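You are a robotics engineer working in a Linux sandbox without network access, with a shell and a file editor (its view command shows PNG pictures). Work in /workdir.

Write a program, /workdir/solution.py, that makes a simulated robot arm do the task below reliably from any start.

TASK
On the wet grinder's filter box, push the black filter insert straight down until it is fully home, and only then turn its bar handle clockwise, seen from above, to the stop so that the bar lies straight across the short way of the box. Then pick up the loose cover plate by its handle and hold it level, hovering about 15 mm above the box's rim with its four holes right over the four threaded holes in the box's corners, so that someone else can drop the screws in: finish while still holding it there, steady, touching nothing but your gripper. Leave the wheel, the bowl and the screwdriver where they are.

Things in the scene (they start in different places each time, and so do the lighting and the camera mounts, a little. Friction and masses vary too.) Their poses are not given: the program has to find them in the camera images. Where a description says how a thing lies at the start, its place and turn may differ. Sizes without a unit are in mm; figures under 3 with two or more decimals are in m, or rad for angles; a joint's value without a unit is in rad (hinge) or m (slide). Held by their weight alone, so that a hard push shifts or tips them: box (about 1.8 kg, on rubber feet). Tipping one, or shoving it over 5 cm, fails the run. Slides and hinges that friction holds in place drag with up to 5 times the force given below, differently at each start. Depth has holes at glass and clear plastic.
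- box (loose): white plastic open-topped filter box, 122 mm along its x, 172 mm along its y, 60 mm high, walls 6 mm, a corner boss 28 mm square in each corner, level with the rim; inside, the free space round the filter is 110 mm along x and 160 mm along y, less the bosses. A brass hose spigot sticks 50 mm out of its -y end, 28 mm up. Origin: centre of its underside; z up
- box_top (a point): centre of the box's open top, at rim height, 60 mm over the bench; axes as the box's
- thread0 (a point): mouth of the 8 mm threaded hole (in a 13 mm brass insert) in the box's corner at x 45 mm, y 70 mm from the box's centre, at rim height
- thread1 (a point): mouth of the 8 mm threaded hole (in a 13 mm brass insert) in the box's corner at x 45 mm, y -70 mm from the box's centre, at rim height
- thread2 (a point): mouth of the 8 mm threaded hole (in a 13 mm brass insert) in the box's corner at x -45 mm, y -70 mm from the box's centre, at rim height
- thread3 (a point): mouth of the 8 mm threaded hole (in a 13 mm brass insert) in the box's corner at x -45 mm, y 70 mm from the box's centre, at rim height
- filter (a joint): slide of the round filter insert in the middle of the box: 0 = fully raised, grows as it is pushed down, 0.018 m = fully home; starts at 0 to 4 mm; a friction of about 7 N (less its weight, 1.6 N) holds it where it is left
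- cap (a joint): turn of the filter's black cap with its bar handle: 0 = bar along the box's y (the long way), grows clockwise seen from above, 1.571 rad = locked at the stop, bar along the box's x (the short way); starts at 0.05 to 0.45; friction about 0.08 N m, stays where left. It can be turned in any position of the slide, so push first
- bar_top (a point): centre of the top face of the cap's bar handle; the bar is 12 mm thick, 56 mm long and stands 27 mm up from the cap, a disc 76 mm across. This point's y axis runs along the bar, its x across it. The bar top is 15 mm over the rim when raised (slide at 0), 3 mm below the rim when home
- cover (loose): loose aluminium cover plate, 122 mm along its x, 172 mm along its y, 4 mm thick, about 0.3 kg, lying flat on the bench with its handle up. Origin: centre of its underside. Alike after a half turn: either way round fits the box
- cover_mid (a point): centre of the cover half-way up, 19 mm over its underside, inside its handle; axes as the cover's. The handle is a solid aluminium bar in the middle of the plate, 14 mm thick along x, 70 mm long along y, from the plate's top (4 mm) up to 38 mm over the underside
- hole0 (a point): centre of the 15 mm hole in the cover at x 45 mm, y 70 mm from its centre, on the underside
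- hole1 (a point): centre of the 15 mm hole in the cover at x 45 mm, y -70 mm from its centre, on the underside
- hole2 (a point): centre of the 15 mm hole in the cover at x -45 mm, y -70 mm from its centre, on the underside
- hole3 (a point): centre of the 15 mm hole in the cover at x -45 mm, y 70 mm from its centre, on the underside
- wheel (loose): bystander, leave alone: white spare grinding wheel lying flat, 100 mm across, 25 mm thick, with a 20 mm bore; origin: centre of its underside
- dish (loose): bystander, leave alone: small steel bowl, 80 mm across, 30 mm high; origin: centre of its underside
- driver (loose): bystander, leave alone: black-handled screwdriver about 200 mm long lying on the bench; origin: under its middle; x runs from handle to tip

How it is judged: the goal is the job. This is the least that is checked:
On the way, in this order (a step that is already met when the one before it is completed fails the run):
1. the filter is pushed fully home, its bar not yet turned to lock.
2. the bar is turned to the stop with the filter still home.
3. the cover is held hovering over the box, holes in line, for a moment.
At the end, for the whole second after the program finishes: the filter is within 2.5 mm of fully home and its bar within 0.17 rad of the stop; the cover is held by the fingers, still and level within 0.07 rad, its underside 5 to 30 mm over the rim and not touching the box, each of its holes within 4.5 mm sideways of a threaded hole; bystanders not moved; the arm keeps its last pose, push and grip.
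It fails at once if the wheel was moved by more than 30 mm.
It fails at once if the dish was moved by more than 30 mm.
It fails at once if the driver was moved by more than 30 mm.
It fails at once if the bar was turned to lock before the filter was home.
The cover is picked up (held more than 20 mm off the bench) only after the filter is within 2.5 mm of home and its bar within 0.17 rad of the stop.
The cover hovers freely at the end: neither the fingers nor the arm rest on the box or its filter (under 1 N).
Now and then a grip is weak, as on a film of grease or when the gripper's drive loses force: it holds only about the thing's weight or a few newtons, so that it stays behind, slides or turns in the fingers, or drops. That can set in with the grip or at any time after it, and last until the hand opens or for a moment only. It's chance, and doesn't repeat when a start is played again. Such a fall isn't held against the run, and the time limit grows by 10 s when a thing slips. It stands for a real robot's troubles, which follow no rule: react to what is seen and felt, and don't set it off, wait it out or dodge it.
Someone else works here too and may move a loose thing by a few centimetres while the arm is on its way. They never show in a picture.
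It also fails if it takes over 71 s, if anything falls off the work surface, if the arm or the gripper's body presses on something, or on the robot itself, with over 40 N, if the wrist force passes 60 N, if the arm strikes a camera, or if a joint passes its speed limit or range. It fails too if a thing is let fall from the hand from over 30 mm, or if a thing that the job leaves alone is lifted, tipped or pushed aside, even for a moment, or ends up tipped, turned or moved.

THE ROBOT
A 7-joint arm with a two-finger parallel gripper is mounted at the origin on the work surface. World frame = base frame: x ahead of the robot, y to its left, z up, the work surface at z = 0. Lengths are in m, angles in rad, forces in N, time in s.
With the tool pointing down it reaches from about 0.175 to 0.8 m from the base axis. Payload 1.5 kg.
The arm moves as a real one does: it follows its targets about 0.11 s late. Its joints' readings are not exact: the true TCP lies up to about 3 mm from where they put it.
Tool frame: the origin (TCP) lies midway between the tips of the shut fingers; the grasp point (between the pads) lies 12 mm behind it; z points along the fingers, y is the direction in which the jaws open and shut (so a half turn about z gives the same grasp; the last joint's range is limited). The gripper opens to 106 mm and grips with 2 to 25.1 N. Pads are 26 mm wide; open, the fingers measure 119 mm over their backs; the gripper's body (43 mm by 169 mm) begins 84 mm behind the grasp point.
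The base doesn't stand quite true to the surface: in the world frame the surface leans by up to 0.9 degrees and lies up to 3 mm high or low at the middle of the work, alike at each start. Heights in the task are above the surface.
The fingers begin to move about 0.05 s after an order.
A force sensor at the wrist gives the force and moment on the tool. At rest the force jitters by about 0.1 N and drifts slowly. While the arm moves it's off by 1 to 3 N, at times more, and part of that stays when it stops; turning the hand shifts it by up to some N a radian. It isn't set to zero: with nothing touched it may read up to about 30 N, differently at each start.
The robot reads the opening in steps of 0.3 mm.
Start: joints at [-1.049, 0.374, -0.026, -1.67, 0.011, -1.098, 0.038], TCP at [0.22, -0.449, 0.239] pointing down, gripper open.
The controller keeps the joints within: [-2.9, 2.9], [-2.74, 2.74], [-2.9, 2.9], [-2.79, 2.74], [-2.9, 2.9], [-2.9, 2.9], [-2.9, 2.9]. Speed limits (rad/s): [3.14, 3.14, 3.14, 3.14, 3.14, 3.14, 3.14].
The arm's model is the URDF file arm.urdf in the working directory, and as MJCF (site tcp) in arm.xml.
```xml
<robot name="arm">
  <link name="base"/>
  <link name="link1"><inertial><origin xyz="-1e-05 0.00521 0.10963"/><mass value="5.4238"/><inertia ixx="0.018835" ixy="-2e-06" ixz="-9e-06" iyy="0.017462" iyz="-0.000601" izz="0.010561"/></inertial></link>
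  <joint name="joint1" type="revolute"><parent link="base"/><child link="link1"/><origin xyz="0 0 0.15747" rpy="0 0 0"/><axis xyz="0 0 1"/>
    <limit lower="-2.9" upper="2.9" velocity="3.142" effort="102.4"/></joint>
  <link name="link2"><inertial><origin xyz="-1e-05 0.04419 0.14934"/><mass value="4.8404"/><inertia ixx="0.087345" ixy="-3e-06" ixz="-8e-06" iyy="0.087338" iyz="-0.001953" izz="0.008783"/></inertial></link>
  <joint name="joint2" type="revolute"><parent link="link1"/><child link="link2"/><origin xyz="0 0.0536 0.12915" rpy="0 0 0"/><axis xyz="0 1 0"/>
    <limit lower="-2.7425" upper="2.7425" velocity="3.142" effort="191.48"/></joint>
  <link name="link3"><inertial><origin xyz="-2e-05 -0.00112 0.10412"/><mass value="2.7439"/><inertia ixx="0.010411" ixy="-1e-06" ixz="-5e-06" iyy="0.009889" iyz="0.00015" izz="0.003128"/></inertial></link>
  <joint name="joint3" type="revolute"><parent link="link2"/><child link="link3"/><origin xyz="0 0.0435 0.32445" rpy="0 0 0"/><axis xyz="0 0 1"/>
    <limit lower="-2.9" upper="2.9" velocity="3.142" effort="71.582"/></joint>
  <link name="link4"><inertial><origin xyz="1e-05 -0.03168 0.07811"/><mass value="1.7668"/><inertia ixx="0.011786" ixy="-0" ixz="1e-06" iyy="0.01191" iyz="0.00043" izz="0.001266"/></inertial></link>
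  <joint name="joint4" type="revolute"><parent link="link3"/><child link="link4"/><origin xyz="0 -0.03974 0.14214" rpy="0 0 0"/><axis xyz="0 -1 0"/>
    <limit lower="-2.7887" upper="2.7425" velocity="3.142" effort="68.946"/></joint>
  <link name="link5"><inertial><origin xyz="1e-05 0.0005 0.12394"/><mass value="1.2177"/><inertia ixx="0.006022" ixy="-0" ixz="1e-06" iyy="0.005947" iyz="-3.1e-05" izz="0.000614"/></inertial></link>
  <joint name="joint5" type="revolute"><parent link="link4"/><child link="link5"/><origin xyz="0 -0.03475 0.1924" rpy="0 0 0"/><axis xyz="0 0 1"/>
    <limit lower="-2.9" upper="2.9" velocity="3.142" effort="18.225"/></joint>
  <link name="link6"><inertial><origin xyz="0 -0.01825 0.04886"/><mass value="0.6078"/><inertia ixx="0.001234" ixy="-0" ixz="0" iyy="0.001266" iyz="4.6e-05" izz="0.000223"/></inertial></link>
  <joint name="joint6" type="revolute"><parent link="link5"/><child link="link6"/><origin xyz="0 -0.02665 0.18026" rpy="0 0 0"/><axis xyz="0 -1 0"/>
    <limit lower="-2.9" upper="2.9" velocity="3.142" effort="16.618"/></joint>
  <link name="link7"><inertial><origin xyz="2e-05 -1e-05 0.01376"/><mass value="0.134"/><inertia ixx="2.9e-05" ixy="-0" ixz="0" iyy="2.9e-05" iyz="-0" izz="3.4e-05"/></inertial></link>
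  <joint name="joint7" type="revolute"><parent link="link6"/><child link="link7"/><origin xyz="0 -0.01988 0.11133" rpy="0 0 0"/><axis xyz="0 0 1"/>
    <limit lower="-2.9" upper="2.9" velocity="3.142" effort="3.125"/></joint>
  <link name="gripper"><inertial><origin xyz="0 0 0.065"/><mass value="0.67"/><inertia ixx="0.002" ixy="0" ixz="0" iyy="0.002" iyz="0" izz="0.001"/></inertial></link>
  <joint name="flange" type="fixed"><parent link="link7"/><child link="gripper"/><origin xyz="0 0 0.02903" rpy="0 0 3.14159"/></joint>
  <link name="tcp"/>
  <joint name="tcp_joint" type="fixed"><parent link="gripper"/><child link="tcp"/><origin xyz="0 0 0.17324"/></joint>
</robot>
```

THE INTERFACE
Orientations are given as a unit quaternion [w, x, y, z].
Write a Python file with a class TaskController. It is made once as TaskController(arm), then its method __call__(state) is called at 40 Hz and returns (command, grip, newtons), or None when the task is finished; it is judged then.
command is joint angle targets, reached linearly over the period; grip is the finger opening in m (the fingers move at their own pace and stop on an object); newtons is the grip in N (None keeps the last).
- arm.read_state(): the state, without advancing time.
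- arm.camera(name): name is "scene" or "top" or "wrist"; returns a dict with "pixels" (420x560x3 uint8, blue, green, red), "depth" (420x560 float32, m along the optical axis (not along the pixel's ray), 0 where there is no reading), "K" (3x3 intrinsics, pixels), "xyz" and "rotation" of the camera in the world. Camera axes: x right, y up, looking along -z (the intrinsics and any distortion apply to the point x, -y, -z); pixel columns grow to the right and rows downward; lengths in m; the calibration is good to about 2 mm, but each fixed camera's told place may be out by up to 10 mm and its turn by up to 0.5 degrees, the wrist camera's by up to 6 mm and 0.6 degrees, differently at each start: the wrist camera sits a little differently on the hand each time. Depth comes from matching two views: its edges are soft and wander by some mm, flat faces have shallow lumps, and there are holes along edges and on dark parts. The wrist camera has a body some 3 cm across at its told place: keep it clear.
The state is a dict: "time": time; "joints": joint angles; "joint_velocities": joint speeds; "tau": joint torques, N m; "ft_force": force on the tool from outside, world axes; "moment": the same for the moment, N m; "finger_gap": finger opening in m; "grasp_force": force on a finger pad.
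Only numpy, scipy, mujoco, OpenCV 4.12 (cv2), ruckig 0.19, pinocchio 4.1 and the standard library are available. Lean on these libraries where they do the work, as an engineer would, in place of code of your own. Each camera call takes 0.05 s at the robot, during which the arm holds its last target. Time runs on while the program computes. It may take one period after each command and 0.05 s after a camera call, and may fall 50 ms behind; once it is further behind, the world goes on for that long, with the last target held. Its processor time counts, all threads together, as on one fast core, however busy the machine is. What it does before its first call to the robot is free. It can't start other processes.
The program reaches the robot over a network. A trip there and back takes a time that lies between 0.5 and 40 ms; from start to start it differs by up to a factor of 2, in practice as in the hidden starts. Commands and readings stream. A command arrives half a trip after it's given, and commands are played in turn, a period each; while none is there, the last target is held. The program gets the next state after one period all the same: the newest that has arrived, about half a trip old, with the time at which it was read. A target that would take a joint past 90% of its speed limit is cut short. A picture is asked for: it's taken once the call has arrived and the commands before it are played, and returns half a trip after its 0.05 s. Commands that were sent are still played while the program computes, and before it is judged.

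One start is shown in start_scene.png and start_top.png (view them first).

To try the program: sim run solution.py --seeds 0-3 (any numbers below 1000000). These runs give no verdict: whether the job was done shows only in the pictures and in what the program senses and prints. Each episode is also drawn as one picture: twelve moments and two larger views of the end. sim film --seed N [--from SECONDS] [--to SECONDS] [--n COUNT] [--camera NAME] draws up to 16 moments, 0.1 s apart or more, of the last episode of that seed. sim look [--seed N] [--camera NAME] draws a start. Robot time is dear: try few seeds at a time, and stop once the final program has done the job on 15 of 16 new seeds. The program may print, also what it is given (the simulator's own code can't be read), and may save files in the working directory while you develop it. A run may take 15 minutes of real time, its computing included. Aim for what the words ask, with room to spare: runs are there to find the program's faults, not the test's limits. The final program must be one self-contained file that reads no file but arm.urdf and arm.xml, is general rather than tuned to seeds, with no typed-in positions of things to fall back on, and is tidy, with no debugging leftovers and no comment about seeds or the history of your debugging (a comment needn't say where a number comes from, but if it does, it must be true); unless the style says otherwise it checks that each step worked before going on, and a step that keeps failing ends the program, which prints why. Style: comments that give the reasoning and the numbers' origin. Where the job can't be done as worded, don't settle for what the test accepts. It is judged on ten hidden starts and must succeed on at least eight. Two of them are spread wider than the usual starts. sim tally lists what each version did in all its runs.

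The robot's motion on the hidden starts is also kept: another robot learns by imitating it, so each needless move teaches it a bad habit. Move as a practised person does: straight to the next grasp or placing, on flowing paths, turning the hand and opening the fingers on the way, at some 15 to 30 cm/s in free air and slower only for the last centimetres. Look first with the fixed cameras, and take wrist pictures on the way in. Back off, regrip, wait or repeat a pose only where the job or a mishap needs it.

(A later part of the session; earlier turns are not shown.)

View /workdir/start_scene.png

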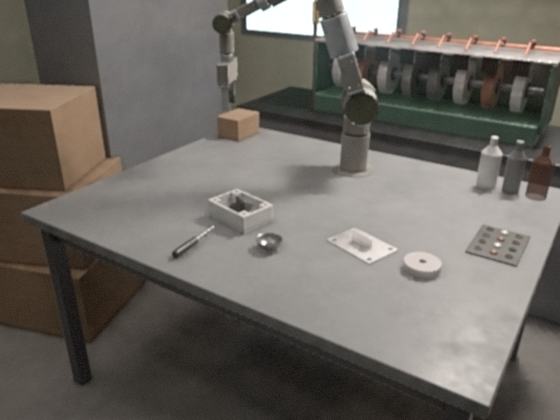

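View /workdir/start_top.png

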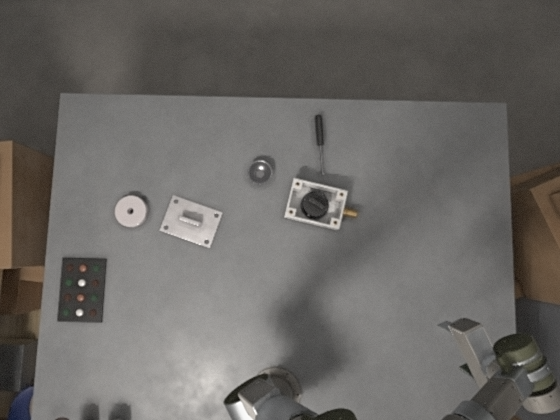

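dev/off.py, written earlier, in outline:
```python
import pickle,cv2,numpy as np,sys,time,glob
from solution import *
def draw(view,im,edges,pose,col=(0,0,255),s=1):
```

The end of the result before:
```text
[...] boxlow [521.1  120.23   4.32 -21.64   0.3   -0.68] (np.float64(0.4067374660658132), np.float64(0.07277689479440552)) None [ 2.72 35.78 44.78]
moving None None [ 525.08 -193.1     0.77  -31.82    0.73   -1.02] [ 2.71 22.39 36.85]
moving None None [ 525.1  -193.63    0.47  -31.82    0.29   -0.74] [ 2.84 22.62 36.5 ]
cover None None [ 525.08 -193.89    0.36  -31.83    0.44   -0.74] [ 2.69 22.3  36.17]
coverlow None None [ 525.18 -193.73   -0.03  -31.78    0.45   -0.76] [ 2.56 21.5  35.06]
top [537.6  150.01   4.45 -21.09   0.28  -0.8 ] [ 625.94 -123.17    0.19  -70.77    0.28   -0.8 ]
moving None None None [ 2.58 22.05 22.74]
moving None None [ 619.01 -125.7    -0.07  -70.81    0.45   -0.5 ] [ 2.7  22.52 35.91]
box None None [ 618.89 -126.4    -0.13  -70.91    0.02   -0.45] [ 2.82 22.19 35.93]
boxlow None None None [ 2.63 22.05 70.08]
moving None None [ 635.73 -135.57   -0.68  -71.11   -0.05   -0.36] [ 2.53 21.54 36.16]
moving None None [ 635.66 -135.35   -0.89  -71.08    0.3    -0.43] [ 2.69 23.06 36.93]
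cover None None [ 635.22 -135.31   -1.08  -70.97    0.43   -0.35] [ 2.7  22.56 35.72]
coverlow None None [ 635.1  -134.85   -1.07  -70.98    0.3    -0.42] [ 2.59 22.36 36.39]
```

```bash
cd /workdir; cat > dev/hook.py <<'E'

import pickle as _pk, os as _os
_Base=TaskController
class _Arm:
    def __init__(s,arm,pics): s.a=arm;s.p=pics
    def camera(s,n):
        c=s.a.camera(n);s.p.append(dict(c,name=n,st=s.tc.state,box=s.tc.box,cover=s.tc.cover,held=s.tc.held));return c
class TaskController(_Base):
    def __init__(s,arm):
        s.pics=[];s.log=[];a=_Arm(arm,s.pics);a.tc=s;_Base.__init__(s,a)
    def __call__(s,st):
        try: r=_Base.__call__(s,st)
        except Exception:
            import traceback;traceback.print_exc();print(traceback.format_exc());r=None
        g=s.job;names=[]
        while g is not None and hasattr(g,'gi_code'): names.append(g.gi_code.co_name);g=g.gi_yieldfrom
        s.log.append((st,s.joints,s.opening,names,s.box))
        if r is None:
            i=0
            while True:
                try: f=open(f'/workdir/dev/r{i}.pkl','xb');break
                except FileExistsError: i+=1
            _pk.dump((s.pics,s.log,s.told_mount,s.mount),f);f.close();print('log',i)
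        return r
E
cat > dev/go.sh <<'E'
cd /workdir; cat solution.py $2 dev/hook.py > dev/t.py; sim run dev/t.py --seeds $1
E
cat > dev/tr.py <<'E'
import sys;sys.path.insert(0,'dev')
from off import *
pics,log,tm,m=pickle.load(open(f'dev/r{sys.argv[1]}.pkl','rb'));a,b,step=float(sys.argv[2]),float(sys.argv[3]),int(sys.argv[4])
L=[l for l in log if a<=l[0]['time']<=b];f0=L[0][0]['ft_force'];m0=L[0][0]['moment']
for st,q,o,n,box in L[::step]:
    h=kin.forward(st['joints']);c=kin.forward(q)
    print(f"{st['time']:.2f}",n[-2:],'cmd',apply(inv(box),c[:3,3])*1e3,f"{np.degrees(yaw_of(inv(box)@c)):.1f}",'at',apply(inv(box),h[:3,3])*1e3,f"{np.degrees(yaw_of(inv(box)@h)):.1f}",'F',(st['ft_force']-f0).round(1),f"Mz {(st['moment']-m0)[2]:.2f} gap {st['finger_gap']*1e3:.1f} {st['grasp_force']:.1f}")
E
bash dev/go.sh 3-4
```

```text
seed 3: ran (17.13 s, 0.2 s of it while the program computed)
  peaks (forces smoothed over 0.04 s; joint_speed as a share of its limit): {'wrist_N': 21.43, 'joint_speed': 0.4}; upsets: ['cover was moved 25 mm at 3.4 s']
  printed:
    DBG push 16.988208838389788 8.846418259619258 -0.000959102031903452
    DBG turn 0.4942562786818078 0.30004973822641573 -0.011727681580407712 0.011880000000000002
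      8.1 s  filter locked: bar at 1.57 rad, 2.7 mm below the rim
     10.2 s  holding the cover over the box: the wrist camera does not find it
    DBG held 0.0014093107391033239 [-0.00018156 -0.00033861  0.01095848] [ 0.00033854  0.0001837  -0.00087427]
    DBG held 0.00033129928279486127 [-0.0002079  -0.00034492  0.01098609] [ 6.31117053e-06  2.65335864e-05 -2.74160276e-05]
    DBG box [[0.0, -0.0004], [-0.0003, -0.0004], [-0.0003, -0.0003], [0.0, -0.0003]]
    DBG miss [[0.0006, 0.0006, 0.0002], [0.0008, 0.0006, 0.0001], [0.0008, 0.0005, 0.0005], [0.0006, 0.0005, 0.0006]]
    log 1
seed 4: ran (16.45 s, 0.13 s of it while the program computed)
  peaks (forces smoothed over 0.04 s; joint_speed as a share of its limit): {'wrist_N': 24.44, 'joint_speed': 0.62}
  printed:
    DBG push 20.218895664090265 11.517713107924674 -0.0008385160867510517
    DBG turn 0.3808533212671006 0.1913982863368345 -0.013038761562210066 0.011880000000000002
      8.6 s  filter locked: bar at 1.59 rad, 3.0 mm below the rim
    DBG held 0.0005898179226572062 [ 0.00012395 -0.00030143  0.01027724] [ 0.0001083  -0.00021648 -0.0002105 ]
    DBG held 0.0003061886948163226 [ 0.00011302 -0.00022257  0.01033271] [-7.86223778e-05  1.09873819e-05 -5.58119937e-05]
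    DBG box [[0.0003, -0.0001], [0.0001, -0.0001], [0.0001, -0.0], [0.0003, -0.0]]
    DBG miss [[-0.0008, 0.0001, 0.0003], [-0.0008, 0.0001, 0.0004], [-0.0008, 0.0001, 0.0001], [-0.0008, 0.0001, -0.0001]]
    log 0
seed 3 drawn, picture: /workdir/pics/film_11_3.png
seed 4 drawn, picture: /workdir/pics/film_11_4.png
2 run
```

View /workdir/pics/film_11_3.png

```bash
cd /workdir; python3 dev/tr.py 1 3.3 8.3 2; cat > dev/sheet.py <<'E'
import sys;sys.path.insert(0,'dev')
from off import *
pics,log,tm,m=pickle.load(open(f'dev/r{sys.argv[1]}.pkl','rb'));ims=[]
pics=[p for p in pics if p['name']=='wrist'][int(sys.argv[2]):][:12]
for p in pics:
    im=p['pixels'].copy();cv2.putText(im,f"{p['st']['time']:.2f}",(5,20),0,.7,(0,255,255),2);ims.append(im)
while len(ims)%4: ims.append(0*ims[0])
cv2.imwrite('dev/a.png',np.vstack([np.hstack(ims[i:i+4]) for i in range(0,len(ims),4)]))
E
python3 dev/sheet.py 1 1
```

View /workdir/dev/a.png

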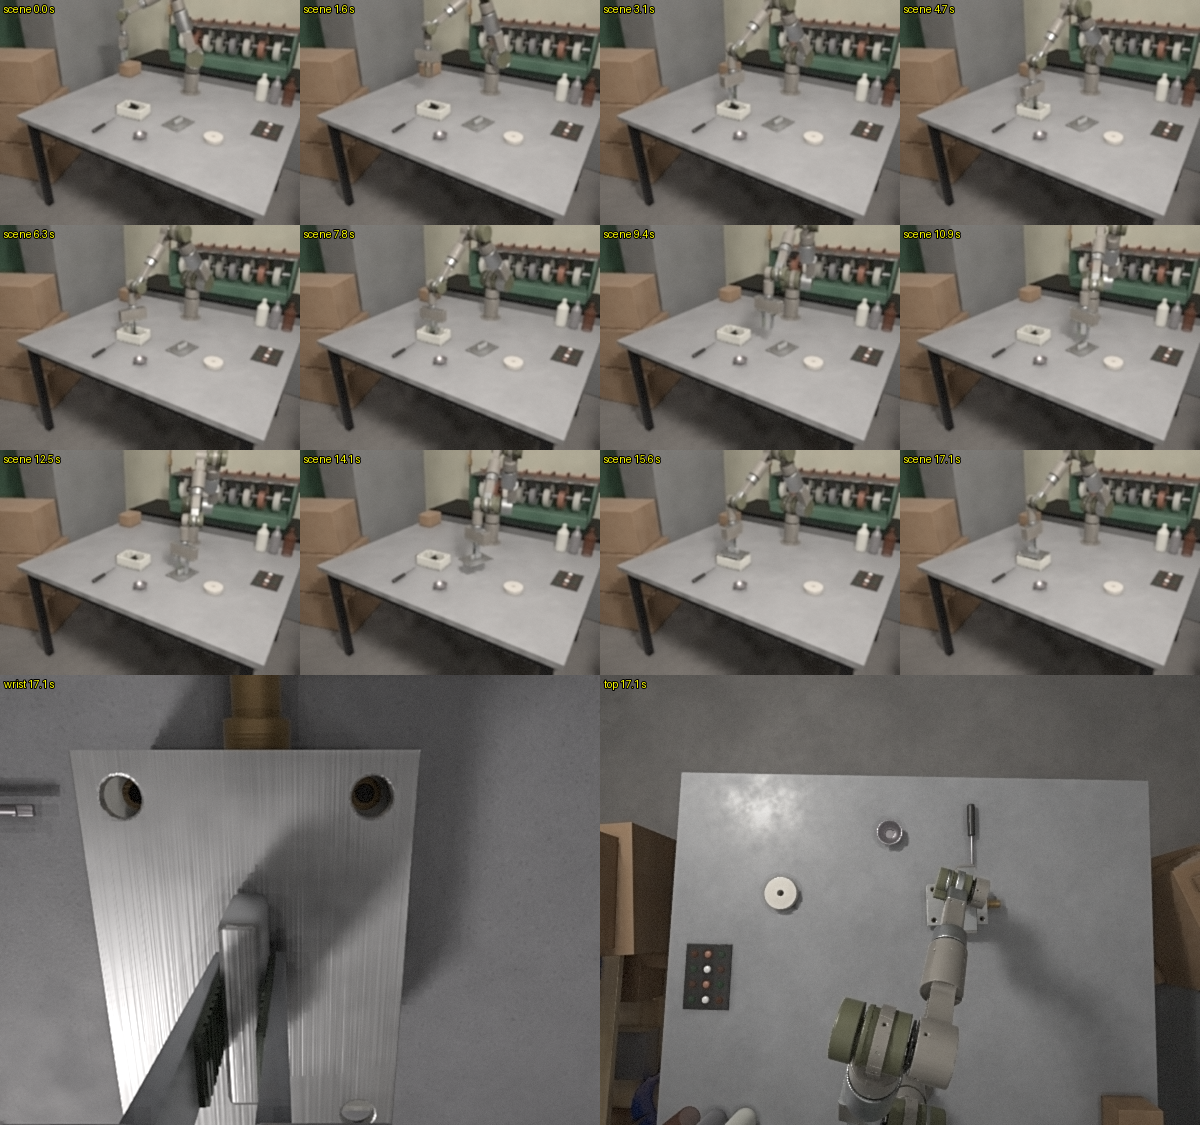

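```text
3.32 ['push_home', 'until'] cmd [-0.    0.   68.82] 78.3 at [ 0.44 -0.2  84.29] 78.3 F [0. 0. 0.] Mz 0.00 gap 30.1 0.0
3.37 ['push_home', 'until'] cmd [-0.    0.   64.32] 78.3 at [ 0.09 -0.06 79.51] 78.3 F [-0.7  0.1 -0.6] Mz 0.00 gap 30.1 0.0
3.42 ['push_home', 'until'] cmd [-0.    0.   59.85] 78.3 at [-0.04  0.04 74.83] 78.2 F [-0.5  0.6 -0.2] Mz 0.01 gap 30.1 0.0
3.47 ['push_home', 'until'] cmd [-0.    0.   55.78] 78.3 at [-0.02  0.07 70.28] 78.3 F [-0.5  0.5 -0.3] Mz -0.00 gap 30.1 0.0
3.52 ['lock_filter', 'push_home'] cmd [-0.    0.   52.63] 78.3 at [ 0.01  0.06 65.79] 78.3 F [-0.5  0.6 -0.1] Mz -0.01 gap 30.1 0.0
3.57 ['lock_filter', 'push_home'] cmd [-0.    0.   50.34] 78.3 at [ 0.01  0.09 61.34] 78.3 F [-0.8  0.6 -0. ] Mz 0.00 gap 30.1 0.0
3.62 ['lock_filter', 'push_home'] cmd [-0.    0.   48.47] 78.3 at [-0.11  0.17 57.12] 78.3 F [-0.3  0.4 -0.6] Mz 0.00 gap 30.1 0.0
3.67 ['lock_filter', 'push_home'] cmd [-0.    0.   46.93] 78.3 at [-0.31  0.25 53.55] 78.3 F [-0.4  0.4 -0.4] Mz -0.01 gap 30.1 0.0
3.72 ['lock_filter', 'push_home'] cmd [-0.    0.   45.43] 78.3 at [-0.32  0.23 50.93] 78.3 F [-0.4  0.3 -0.4] Mz 0.00 gap 30.1 0.0
3.77 ['lock_filter', 'push_home'] cmd [-0.    0.   43.93] 78.3 at [-0.11  0.12 49.05] 78.3 F [-0.2  0.6 -0.1] Mz -0.01 gap 30.1 0.0
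3.82 ['lock_filter', 'push_home'] cmd [-0.    0.   42.43] 78.3 at [ 0.06  0.   47.56] 78.3 F [ 0.   0.6 -0.1] Mz 0.00 gap 30.1 0.0
3.87 ['lock_filter', 'push_home'] cmd [-0.    0.   40.93] 78.3 at [ 0.12 -0.08 46.74] 78.3 F [-1.8  1.6  6.3] Mz -0.00 gap 30.1 3.2
3.92 ['lock_filter', 'push_home'] cmd [-0.    0.   39.43] 78.3 at [ 0.13 -0.09 46.51] 78.3 F [-2.5  2.1  9.2] Mz -0.01 gap 30.1 4.4
3.97 ['lock_filter', 'push_home'] cmd [-0.    0.   37.93] 78.3 at [ 0.12 -0.09 45.22] 78.3 F [-2.5  2.   9.2] Mz -0.01 gap 30.1 4.6
4.02 ['lock_filter', 'push_home'] cmd [-0.    0.   36.43] 78.3 at [ 0.11 -0.09 43.6 ] 78.3 F [-2.1  1.8  8.8] Mz -0.02 gap 30.1 4.6
4.07 ['lock_filter', 'push_home'] cmd [-0.    0.   34.93] 78.3 at [ 0.11 -0.09 42.15] 78.3 F [-2.4  1.7  9. ] Mz -0.01 gap 30.1 4.6
4.12 ['lock_filter', 'push_home'] cmd [-0.    0.   33.43] 78.3 at [ 0.1  -0.08 40.66] 78.3 F [-2.4  1.8  9.1] Mz -0.02 gap 30.1 4.6
4.17 ['lock_filter', 'push_home'] cmd [-0.    0.   32.02] 78.3 at [ 0.09 -0.08 39.13] 78.3 F [-2.4  1.9  8.9] Mz 0.01 gap 30.1 4.6
4.22 ['lock_filter', 'push_home'] cmd [ 0.   -0.   31.17] 78.3 at [ 0.09 -0.08 37.63] 78.3 F [-2.1  1.9  9. ] Mz -0.02 gap 30.1 4.6
4.27 ['lock_filter', 'push_home'] cmd [ 0. -0. 31.] 78.3 at [ 0.08 -0.08 36.12] 78.3 F [-2.1  2.   8.9] Mz -0.01 gap 30.1 4.6
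4.32 ['lock_filter', 'push_home'] cmd [ 0.  -0.  30.8] 78.3 at [ 0.07 -0.08 34.67] 78.3 F [-2.3  1.7  8.8] Mz 0.02 gap 30.1 4.5
4.37 ['lock_filter', 'push_home'] cmd [ 0.  -0.  30.4] 78.3 at [ 0.07 -0.07 33.54] 78.3 F [-2.3  1.6  8.4] Mz 0.00 gap 30.1 4.4
4.42 ['lock_filter', 'push_home'] cmd [ 0. -0. 30.] 78.3 at [ 0.06 -0.07 32.97] 78.3 F [-2.3  1.7  8.2] Mz -0.00 gap 30.1 4.3
4.47 ['lock_filter', 'push_home'] cmd [ 0.  -0.  29.6] 78.3 at [ 0.07 -0.07 32.73] 78.3 F [-2.5  1.8  8.4] Mz 0.00 gap 30.1 4.3
4.52 ['lock_filter', 'push_home'] cmd [ 0.  -0.  29.2] 78.3 at [ 0.06 -0.08 32.42] 78.3 F [-2.6  1.9  8.3] Mz -0.00 gap 30.1 4.3
4.57 ['lock_filter', 'push_home'] cmd [ 0.  -0.  28.8] 78.3 at [ 0.06 -0.08 32.03] 78.3 F [-2.5  1.9  8.6] Mz 0.02 gap 30.1 4.3
4.62 ['lock_filter', 'push_home'] cmd [ 0.  -0.  28.4] 78.3 at [ 0.06 -0.07 31.64] 78.3 F [-2.5  1.7  8.4] Mz -0.00 gap 30.1 4.3
4.67 ['lock_filter', 'push_home'] cmd [ 0. -0. 28.] 78.3 at [ 0.06 -0.08 31.24] 78.3 F [-2.4  1.9  8.5] Mz 0.02 gap 30.1 4.3
4.72 ['lock_filter', 'push_home'] cmd [ 0.  -0.  27.6] 78.3 at [ 0.06 -0.07 30.83] 78.3 F [-2.5  1.9  8.4] Mz -0.00 gap 30.1 4.3
4.77 ['lock_filter', 'push_home'] cmd [ 0.  -0.  27.2] 78.3 at [ 0.06 -0.07 30.43] 78.3 F [-2.6  1.9  8.4] Mz -0.01 gap 30.1 4.3
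4.82 ['lock_filter', 'push_home'] cmd [ 0.  -0.  26.8] 78.3 at [ 0.05 -0.07 30.02] 78.3 F [-2.6  2.   8.4] Mz 0.02 gap 30.1 4.3
4.87 ['lock_filter', 'push_home'] cmd [ 0.  -0.  26.4] 78.3 at [ 0.05 -0.08 29.62] 78.3 F [-2.6  2.1  8.4] Mz -0.00 gap 30.1 4.3
4.92 ['lock_filter', 'push_home'] cmd [ 0. -0. 26.] 78.3 at [ 0.05 -0.07 29.22] 78.3 F [-2.6  2.   8.3] Mz -0.00 gap 30.1 4.3
4.97 ['lock_filter', 'push_home'] cmd [ 0.  -0.  25.6] 78.3 at [ 0.05 -0.08 29.14] 78.3 F [-2.9  2.3 11.3] Mz -0.01 gap 30.1 5.8
5.02 ['lock_filter', 'push_home'] cmd [ 0.  -0.  25.2] 78.3 at [ 0.06 -0.09 29.11] 78.3 F [-3.5  2.4 13. ] Mz -0.01 gap 30.1 6.6
5.07 ['lock_filter', 'push_home'] cmd [ 0.  -0.  24.8] 78.3 at [ 0.07 -0.1  29.09] 78.3 F [-3.6  2.7 14.4] Mz -0.01 gap 30.1 7.2
5.12 ['lock_filter', 'push_home'] cmd [ 0.  -0.  24.4] 78.3 at [ 0.08 -0.1  29.06] 78.3 F [-4.1  3.  16.2] Mz -0.00 gap 30.1 8.2
5.17 ['push_home', 'until'] cmd [-0.   0.  24.5] 78.3 at [ 0.09 -0.11 29.03] 78.3 F [-4.5  3.2 17.7] Mz 0.01 gap 30.1 9.0
5.22 ['push_home', 'until'] cmd [-0.    0.   25.21] 78.3 at [ 0.09 -0.11 28.99] 78.3 F [-5.   3.5 19.4] Mz 0.01 gap 30.1 9.8
5.27 ['push_home', 'until'] cmd [-0.    0.   26.58] 78.3 at [ 0.1  -0.12 28.97] 78.3 F [-5.1  3.7 20.5] Mz -0.00 gap 30.1 10.4
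5.32 ['push_home', 'until'] cmd [-0.    0.   28.07] 78.3 at [ 0.1  -0.12 28.98] 78.3 F [-5.2  3.6 20.5] Mz 0.00 gap 30.1 10.3
5.37 ['push_home', 'until'] cmd [-0.    0.   29.38] 78.3 at [ 0.1  -0.12 28.98] 78.3 F [-5.   3.7 20.2] Mz 0.01 gap 30.1 10.2
5.42 ['turn_to_stop', 'close_on'] cmd [-0.    0.   29.97] 78.3 at [ 0.07 -0.09 29.04] 78.3 F [-3.9  2.8 15.2] Mz 0.01 gap 30.1 7.7
5.47 ['turn_to_stop', 'close_on'] cmd [-0.    0.   30.04] 78.3 at [ 0.05 -0.07 29.13] 78.3 F [-2.6  2.   8.9] Mz 0.01 gap 30.1 4.6
5.52 ['turn_to_stop', 'close_on'] cmd [ 0.    0.   30.04] 78.3 at [-0.88  0.11 29.15] 78.3 F [-3.7  1.7  7. ] Mz 0.00 gap 27.5 3.8
5.57 ['turn_to_stop', 'close_on'] cmd [ 0.    0.   30.04] 78.3 at [-0.46 -0.17 29.26] 78.3 F [-1.   0.5  1.5] Mz -0.01 gap 19.5 0.8
5.62 ['lock_filter', 'turn_to_stop'] cmd [-0.   -0.   30.04] 78.3 at [-0.14 -0.21 29.32] 78.3 F [-1.2 -0.2 -4.2] Mz -0.02 gap 11.9 26.6
5.67 ['lock_filter', 'turn_to_stop'] cmd [-0.   -0.   30.04] 78.2 at [-0.1  -0.23 29.26] 78.3 F [-0.4 -0.3  1.2] Mz -0.03 gap 11.9 27.0
5.72 ['lock_filter', 'turn_to_stop'] cmd [-0.   -0.   30.04] 77.8 at [-0.1  -0.24 29.27] 78.3 F [-0.2 -0.   0.2] Mz -0.02 gap 11.9 26.9
5.77 ['lock_filter', 'turn_to_stop'] cmd [-0.   -0.   30.04] 77.0 at [-0.11 -0.23 29.28] 78.2 F [ 0.  -0.3 -1. ] Mz -0.01 gap 11.9 26.9
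5.82 ['lock_filter', 'turn_to_stop'] cmd [-0.   -0.   30.04] 75.6 at [-0.11 -0.24 29.29] 78.2 F [ 0.3 -0.3 -1.2] Mz 0.07 gap 11.9 26.9
5.87 ['lock_filter', 'turn_to_stop'] cmd [-0.   -0.   30.04] 73.7 at [-0.11 -0.23 29.3 ] 78.0 F [ 0.3 -0.6 -2.2] Mz 0.19 gap 11.9 26.9
5.92 ['lock_filter', 'turn_to_stop'] cmd [-0.   -0.   30.04] 71.1 at [-0.12 -0.22 29.3 ] 77.3 F [-0.1 -0.8 -2.9] Mz 0.24 gap 11.9 26.9
5.97 ['lock_filter', 'turn_to_stop'] cmd [-0.   -0.   30.04] 68.1 at [-0.12 -0.22 29.3 ] 76.1 F [ 0.4 -0.6 -3. ] Mz 0.24 gap 11.9 26.8
6.02 ['lock_filter', 'turn_to_stop'] cmd [-0.   -0.   30.04] 64.7 at [-0.14 -0.22 29.3 ] 74.4 F [ 0.2 -0.9 -3.3] Mz 0.23 gap 11.9 26.8
6.07 ['lock_filter', 'turn_to_stop'] cmd [-0.   -0.   30.04] 61.2 at [-0.15 -0.22 29.3 ] 72.1 F [ 0.2 -1.1 -2.9] Mz 0.24 gap 11.9 26.8
6.12 ['lock_filter', 'turn_to_stop'] cmd [-0.   -0.   30.04] 57.6 at [-0.16 -0.21 29.3 ] 69.4 F [ 0.4 -1.1 -2.9] Mz 0.26 gap 11.9 26.8
6.17 ['lock_filter', 'turn_to_stop'] cmd [-0.   -0.   30.04] 54.0 at [-0.18 -0.2  29.3 ] 66.2 F [ 0.  -1.1 -2.8] Mz 0.27 gap 11.9 26.8
6.22 ['lock_filter', 'turn_to_stop'] cmd [-0.   -0.   30.04] 50.4 at [-0.2  -0.19 29.3 ] 62.9 F [-0.5 -0.7 -2.9] Mz 0.26 gap 11.9 26.6
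6.27 ['lock_filter', 'turn_to_stop'] cmd [-0.   -0.   30.04] 46.8 at [-0.22 -0.19 29.3 ] 59.4 F [-0.2 -0.1 -3. ] Mz 0.27 gap 11.9 26.7
6.32 ['lock_filter', 'turn_to_stop'] cmd [-0.   -0.   30.04] 43.3 at [-0.24 -0.18 29.3 ] 55.9 F [-0.3 -0.4 -3.1] Mz 0.26 gap 11.9 26.7
6.37 ['lock_filter', 'turn_to_stop'] cmd [-0.   -0.   30.04] 39.7 at [-0.26 -0.16 29.3 ] 52.3 F [-0.1  0.  -3.1] Mz 0.26 gap 11.9 26.5
6.42 ['lock_filter', 'turn_to_stop'] cmd [-0.   -0.   30.04] 36.1 at [-0.28 -0.15 29.3 ] 48.7 F [ 0.2 -0.1 -3.2] Mz 0.26 gap 11.9 26.5
6.47 ['lock_filter', 'turn_to_stop'] cmd [-0.   -0.   30.04] 32.5 at [-0.3  -0.14 29.3 ] 45.2 F [ 0.  -0.6 -2.9] Mz 0.27 gap 11.9 26.5
6.52 ['lock_filter', 'turn_to_stop'] cmd [-0.   -0.   30.04] 28.9 at [-0.32 -0.12 29.3 ] 41.6 F [-0.5 -0.4 -2.9] Mz 0.27 gap 11.9 26.5
6.57 ['lock_filter', 'turn_to_stop'] cmd [-0.   -0.   30.04] 25.4 at [-0.33 -0.1  29.3 ] 38.0 F [-0.1  0.1 -2.5] Mz 0.27 gap 11.9 26.4
6.62 ['lock_filter', 'turn_to_stop'] cmd [-0.   -0.   30.04] 21.8 at [-0.35 -0.09 29.3 ] 34.4 F [ 0.1  0.2 -2.4] Mz 0.27 gap 11.9 26.4
6.67 ['lock_filter', 'turn_to_stop'] cmd [-0.   -0.   30.04] 18.2 at [-0.36 -0.07 29.3 ] 30.8 F [ 0.1  0.5 -2.7] Mz 0.27 gap 11.9 26.3
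6.72 ['lock_filter', 'turn_to_stop'] cmd [-0.   -0.   30.04] 14.6 at [-0.37 -0.05 29.3 ] 27.3 F [-0.2  0.3 -2.8] Mz 0.30 gap 11.9 26.3
6.77 ['lock_filter', 'turn_to_stop'] cmd [-0.   -0.   30.04] 11.3 at [-0.38 -0.03 29.3 ] 23.7 F [ 0.3  0.8 -2.4] Mz 0.29 gap 11.9 26.3
6.82 ['lock_filter', 'turn_to_stop'] cmd [-0.   -0.   30.04] 8.2 at [-0.39 -0.01 29.3 ] 20.1 F [-0.2  0.  -2.6] Mz 0.30 gap 11.9 26.2
6.87 ['lock_filter', 'turn_to_stop'] cmd [-0.   -0.   30.04] 5.7 at [-0.4   0.01 29.3 ] 16.6 F [ 0.1  0.3 -2.9] Mz 0.29 gap 11.9 26.2
6.92 ['lock_filter', 'turn_to_stop'] cmd [-0.   -0.   30.04] 3.8 at [-0.41  0.03 29.3 ] 13.2 F [ 0.5  0.2 -2.4] Mz 0.29 gap 11.9 26.1
6.97 ['lock_filter', 'turn_to_stop'] cmd [-0.   -0.   30.04] 2.4 at [-0.41  0.05 29.3 ] 10.1 F [ 0.1  0.9 -2.5] Mz 0.28 gap 11.9 26.0
7.02 ['lock_filter', 'turn_to_stop'] cmd [-0.   -0.   30.04] 1.6 at [-0.42  0.06 29.3 ] 7.5 F [ 0.3  0.2 -2.2] Mz 0.30 gap 11.9 26.0
7.07 ['lock_filter', 'turn_to_stop'] cmd [-0.   -0.   30.04] 1.2 at [-0.42  0.08 29.3 ] 5.4 F [ 0.1  0.3 -2.2] Mz 0.29 gap 11.9 26.0
7.12 ['lock_filter', 'turn_to_stop'] cmd [-0.   -0.   30.04] 1.1 at [-0.42  0.09 29.3 ] 3.8 F [ 0.3  0.7 -2.6] Mz 0.28 gap 11.9 26.0
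7.17 ['lock_filter', 'turn_to_stop'] cmd [-0.   -0.   30.04] 0.9 at [-0.42  0.1  29.3 ] 2.7 F [-0.1  0.4 -2.6] Mz 0.27 gap 11.9 26.0
7.22 ['lock_filter', 'turn_to_stop'] cmd [-0.   -0.   30.04] 0.5 at [-0.42  0.1  29.3 ] 2.0 F [ 0.1  0.4 -2.7] Mz 0.26 gap 11.9 25.9
7.27 ['lock_filter', 'turn_to_stop'] cmd [-0.   -0.   30.04] 0.1 at [-0.42  0.11 29.31] 1.6 F [ 0.2  0.3 -3.3] Mz 0.26 gap 11.9 26.0
7.32 ['lock_filter', 'turn_to_stop'] cmd [-0.   -0.   30.04] -0.4 at [-0.42  0.12 29.31] 1.2 F [ 0.1  0.1 -3.9] Mz 0.28 gap 11.9 25.9
7.37 ['lock_filter', 'turn_to_stop'] cmd [-0.   -0.   30.04] -0.8 at [-0.43  0.12 29.32] 0.8 F [ 0.3  0.2 -4.3] Mz 0.27 gap 11.9 25.8
7.42 ['lock_filter', 'turn_to_stop'] cmd [-0.   -0.   30.04] -1.2 at [-0.43  0.12 29.32] 0.4 F [ 0.3  0.2 -5. ] Mz 0.26 gap 11.9 25.8
7.47 ['lock_filter', 'turn_to_stop'] cmd [-0.   -0.   30.04] -1.6 at [-0.43  0.12 29.33] -0.1 F [ 0.5  0.3 -5.3] Mz 0.26 gap 11.9 25.7
7.52 ['lock_filter', 'turn_to_stop'] cmd [-0.   -0.   30.04] -2.1 at [-0.43  0.13 29.33] -0.4 F [ 0.7  0.1 -6. ] Mz 0.38 gap 11.9 25.7
7.57 ['let_go', 'wait'] cmd [ 0.    0.   30.04] -2.3 at [-0.44  0.16 29.34] -0.7 F [ 0.7 -0.1 -6.3] Mz 0.48 gap 11.9 25.6
7.62 ['let_go', 'wait'] cmd [ 0.    0.   30.04] -2.3 at [-0.56  0.42 29.34] -1.3 F [ 0.4  0.4 -6.2] Mz 0.39 gap 11.9 25.6
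7.67 ['let_go', 'wait'] cmd [ 0.    0.   30.04] -2.3 at [-0.63  0.69 29.35] -2.0 F [ 0.   0.3 -3.2] Mz 0.22 gap 12.1 3.1
7.72 ['lock_filter', 'rise'] cmd [-0.    0.   30.05] -2.3 at [-0.05  0.54 30.41] -2.5 F [ 0.2  0.9 -0.2] Mz 0.05 gap 18.0 0.0
7.77 ['lock_filter', 'rise'] cmd [-0.    0.   30.39] -2.3 at [ 0.26  0.31 31.05] -2.5 F [0.2 1.1 0. ] Mz 0.04 gap 25.6 0.0
7.82 ['lock_filter', 'rise'] cmd [-0.    0.02 31.67] -2.3 at [-0.15  0.58 30.67] -2.5 F [-0.2  1.  -0.3] Mz 0.04 gap 28.5 0.0
7.87 ['lock_filter', 'rise'] cmd [-0.01  0.06 34.5 ] -2.3 at [-0.14  0.62 30.62] -2.5 F [-0.1  1.  -0.5] Mz 0.03 gap 29.6 0.0
7.92 ['lock_filter', 'rise'] cmd [-0.02  0.12 39.3 ] -2.3 at [ 0.17  0.38 30.99] -2.5 F [ 0.2  1.  -0.2] Mz 0.03 gap 29.8 0.0
7.97 ['lock_filter', 'rise'] cmd [-0.03  0.21 46.1 ] -2.3 at [-0.29  0.57 31.43] -2.5 F [ 0.1  1.2 -0.7] Mz 0.04 gap 29.8 0.0
8.02 ['lock_filter', 'rise'] cmd [-0.05  0.32 54.79] -2.3 at [-1.02  0.8  33.21] -2.5 F [-0.4  1.1 -0.8] Mz 0.04 gap 30.1 0.0
8.07 ['lock_filter', 'rise'] cmd [-0.07  0.45 64.83] -2.3 at [-1.14  0.79 37.2 ] -2.4 F [ 0.2  1.2 -1.1] Mz 0.05 gap 30.1 0.0
8.12 ['lock_filter', 'rise'] cmd [-0.09  0.59 75.61] -2.3 at [-0.94  0.7  43.39] -2.4 F [ 0.2  0.7 -0.7] Mz 0.05 gap 30.1 0.0
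8.26 ['approach', 'until'] cmd [-0.16  0.01 87.01] -1.1 at [ 0.46 -0.32 70.12] -1.1 F [-1.3  1.9  0.7] Mz 0.06 gap 30.1 0.0
```

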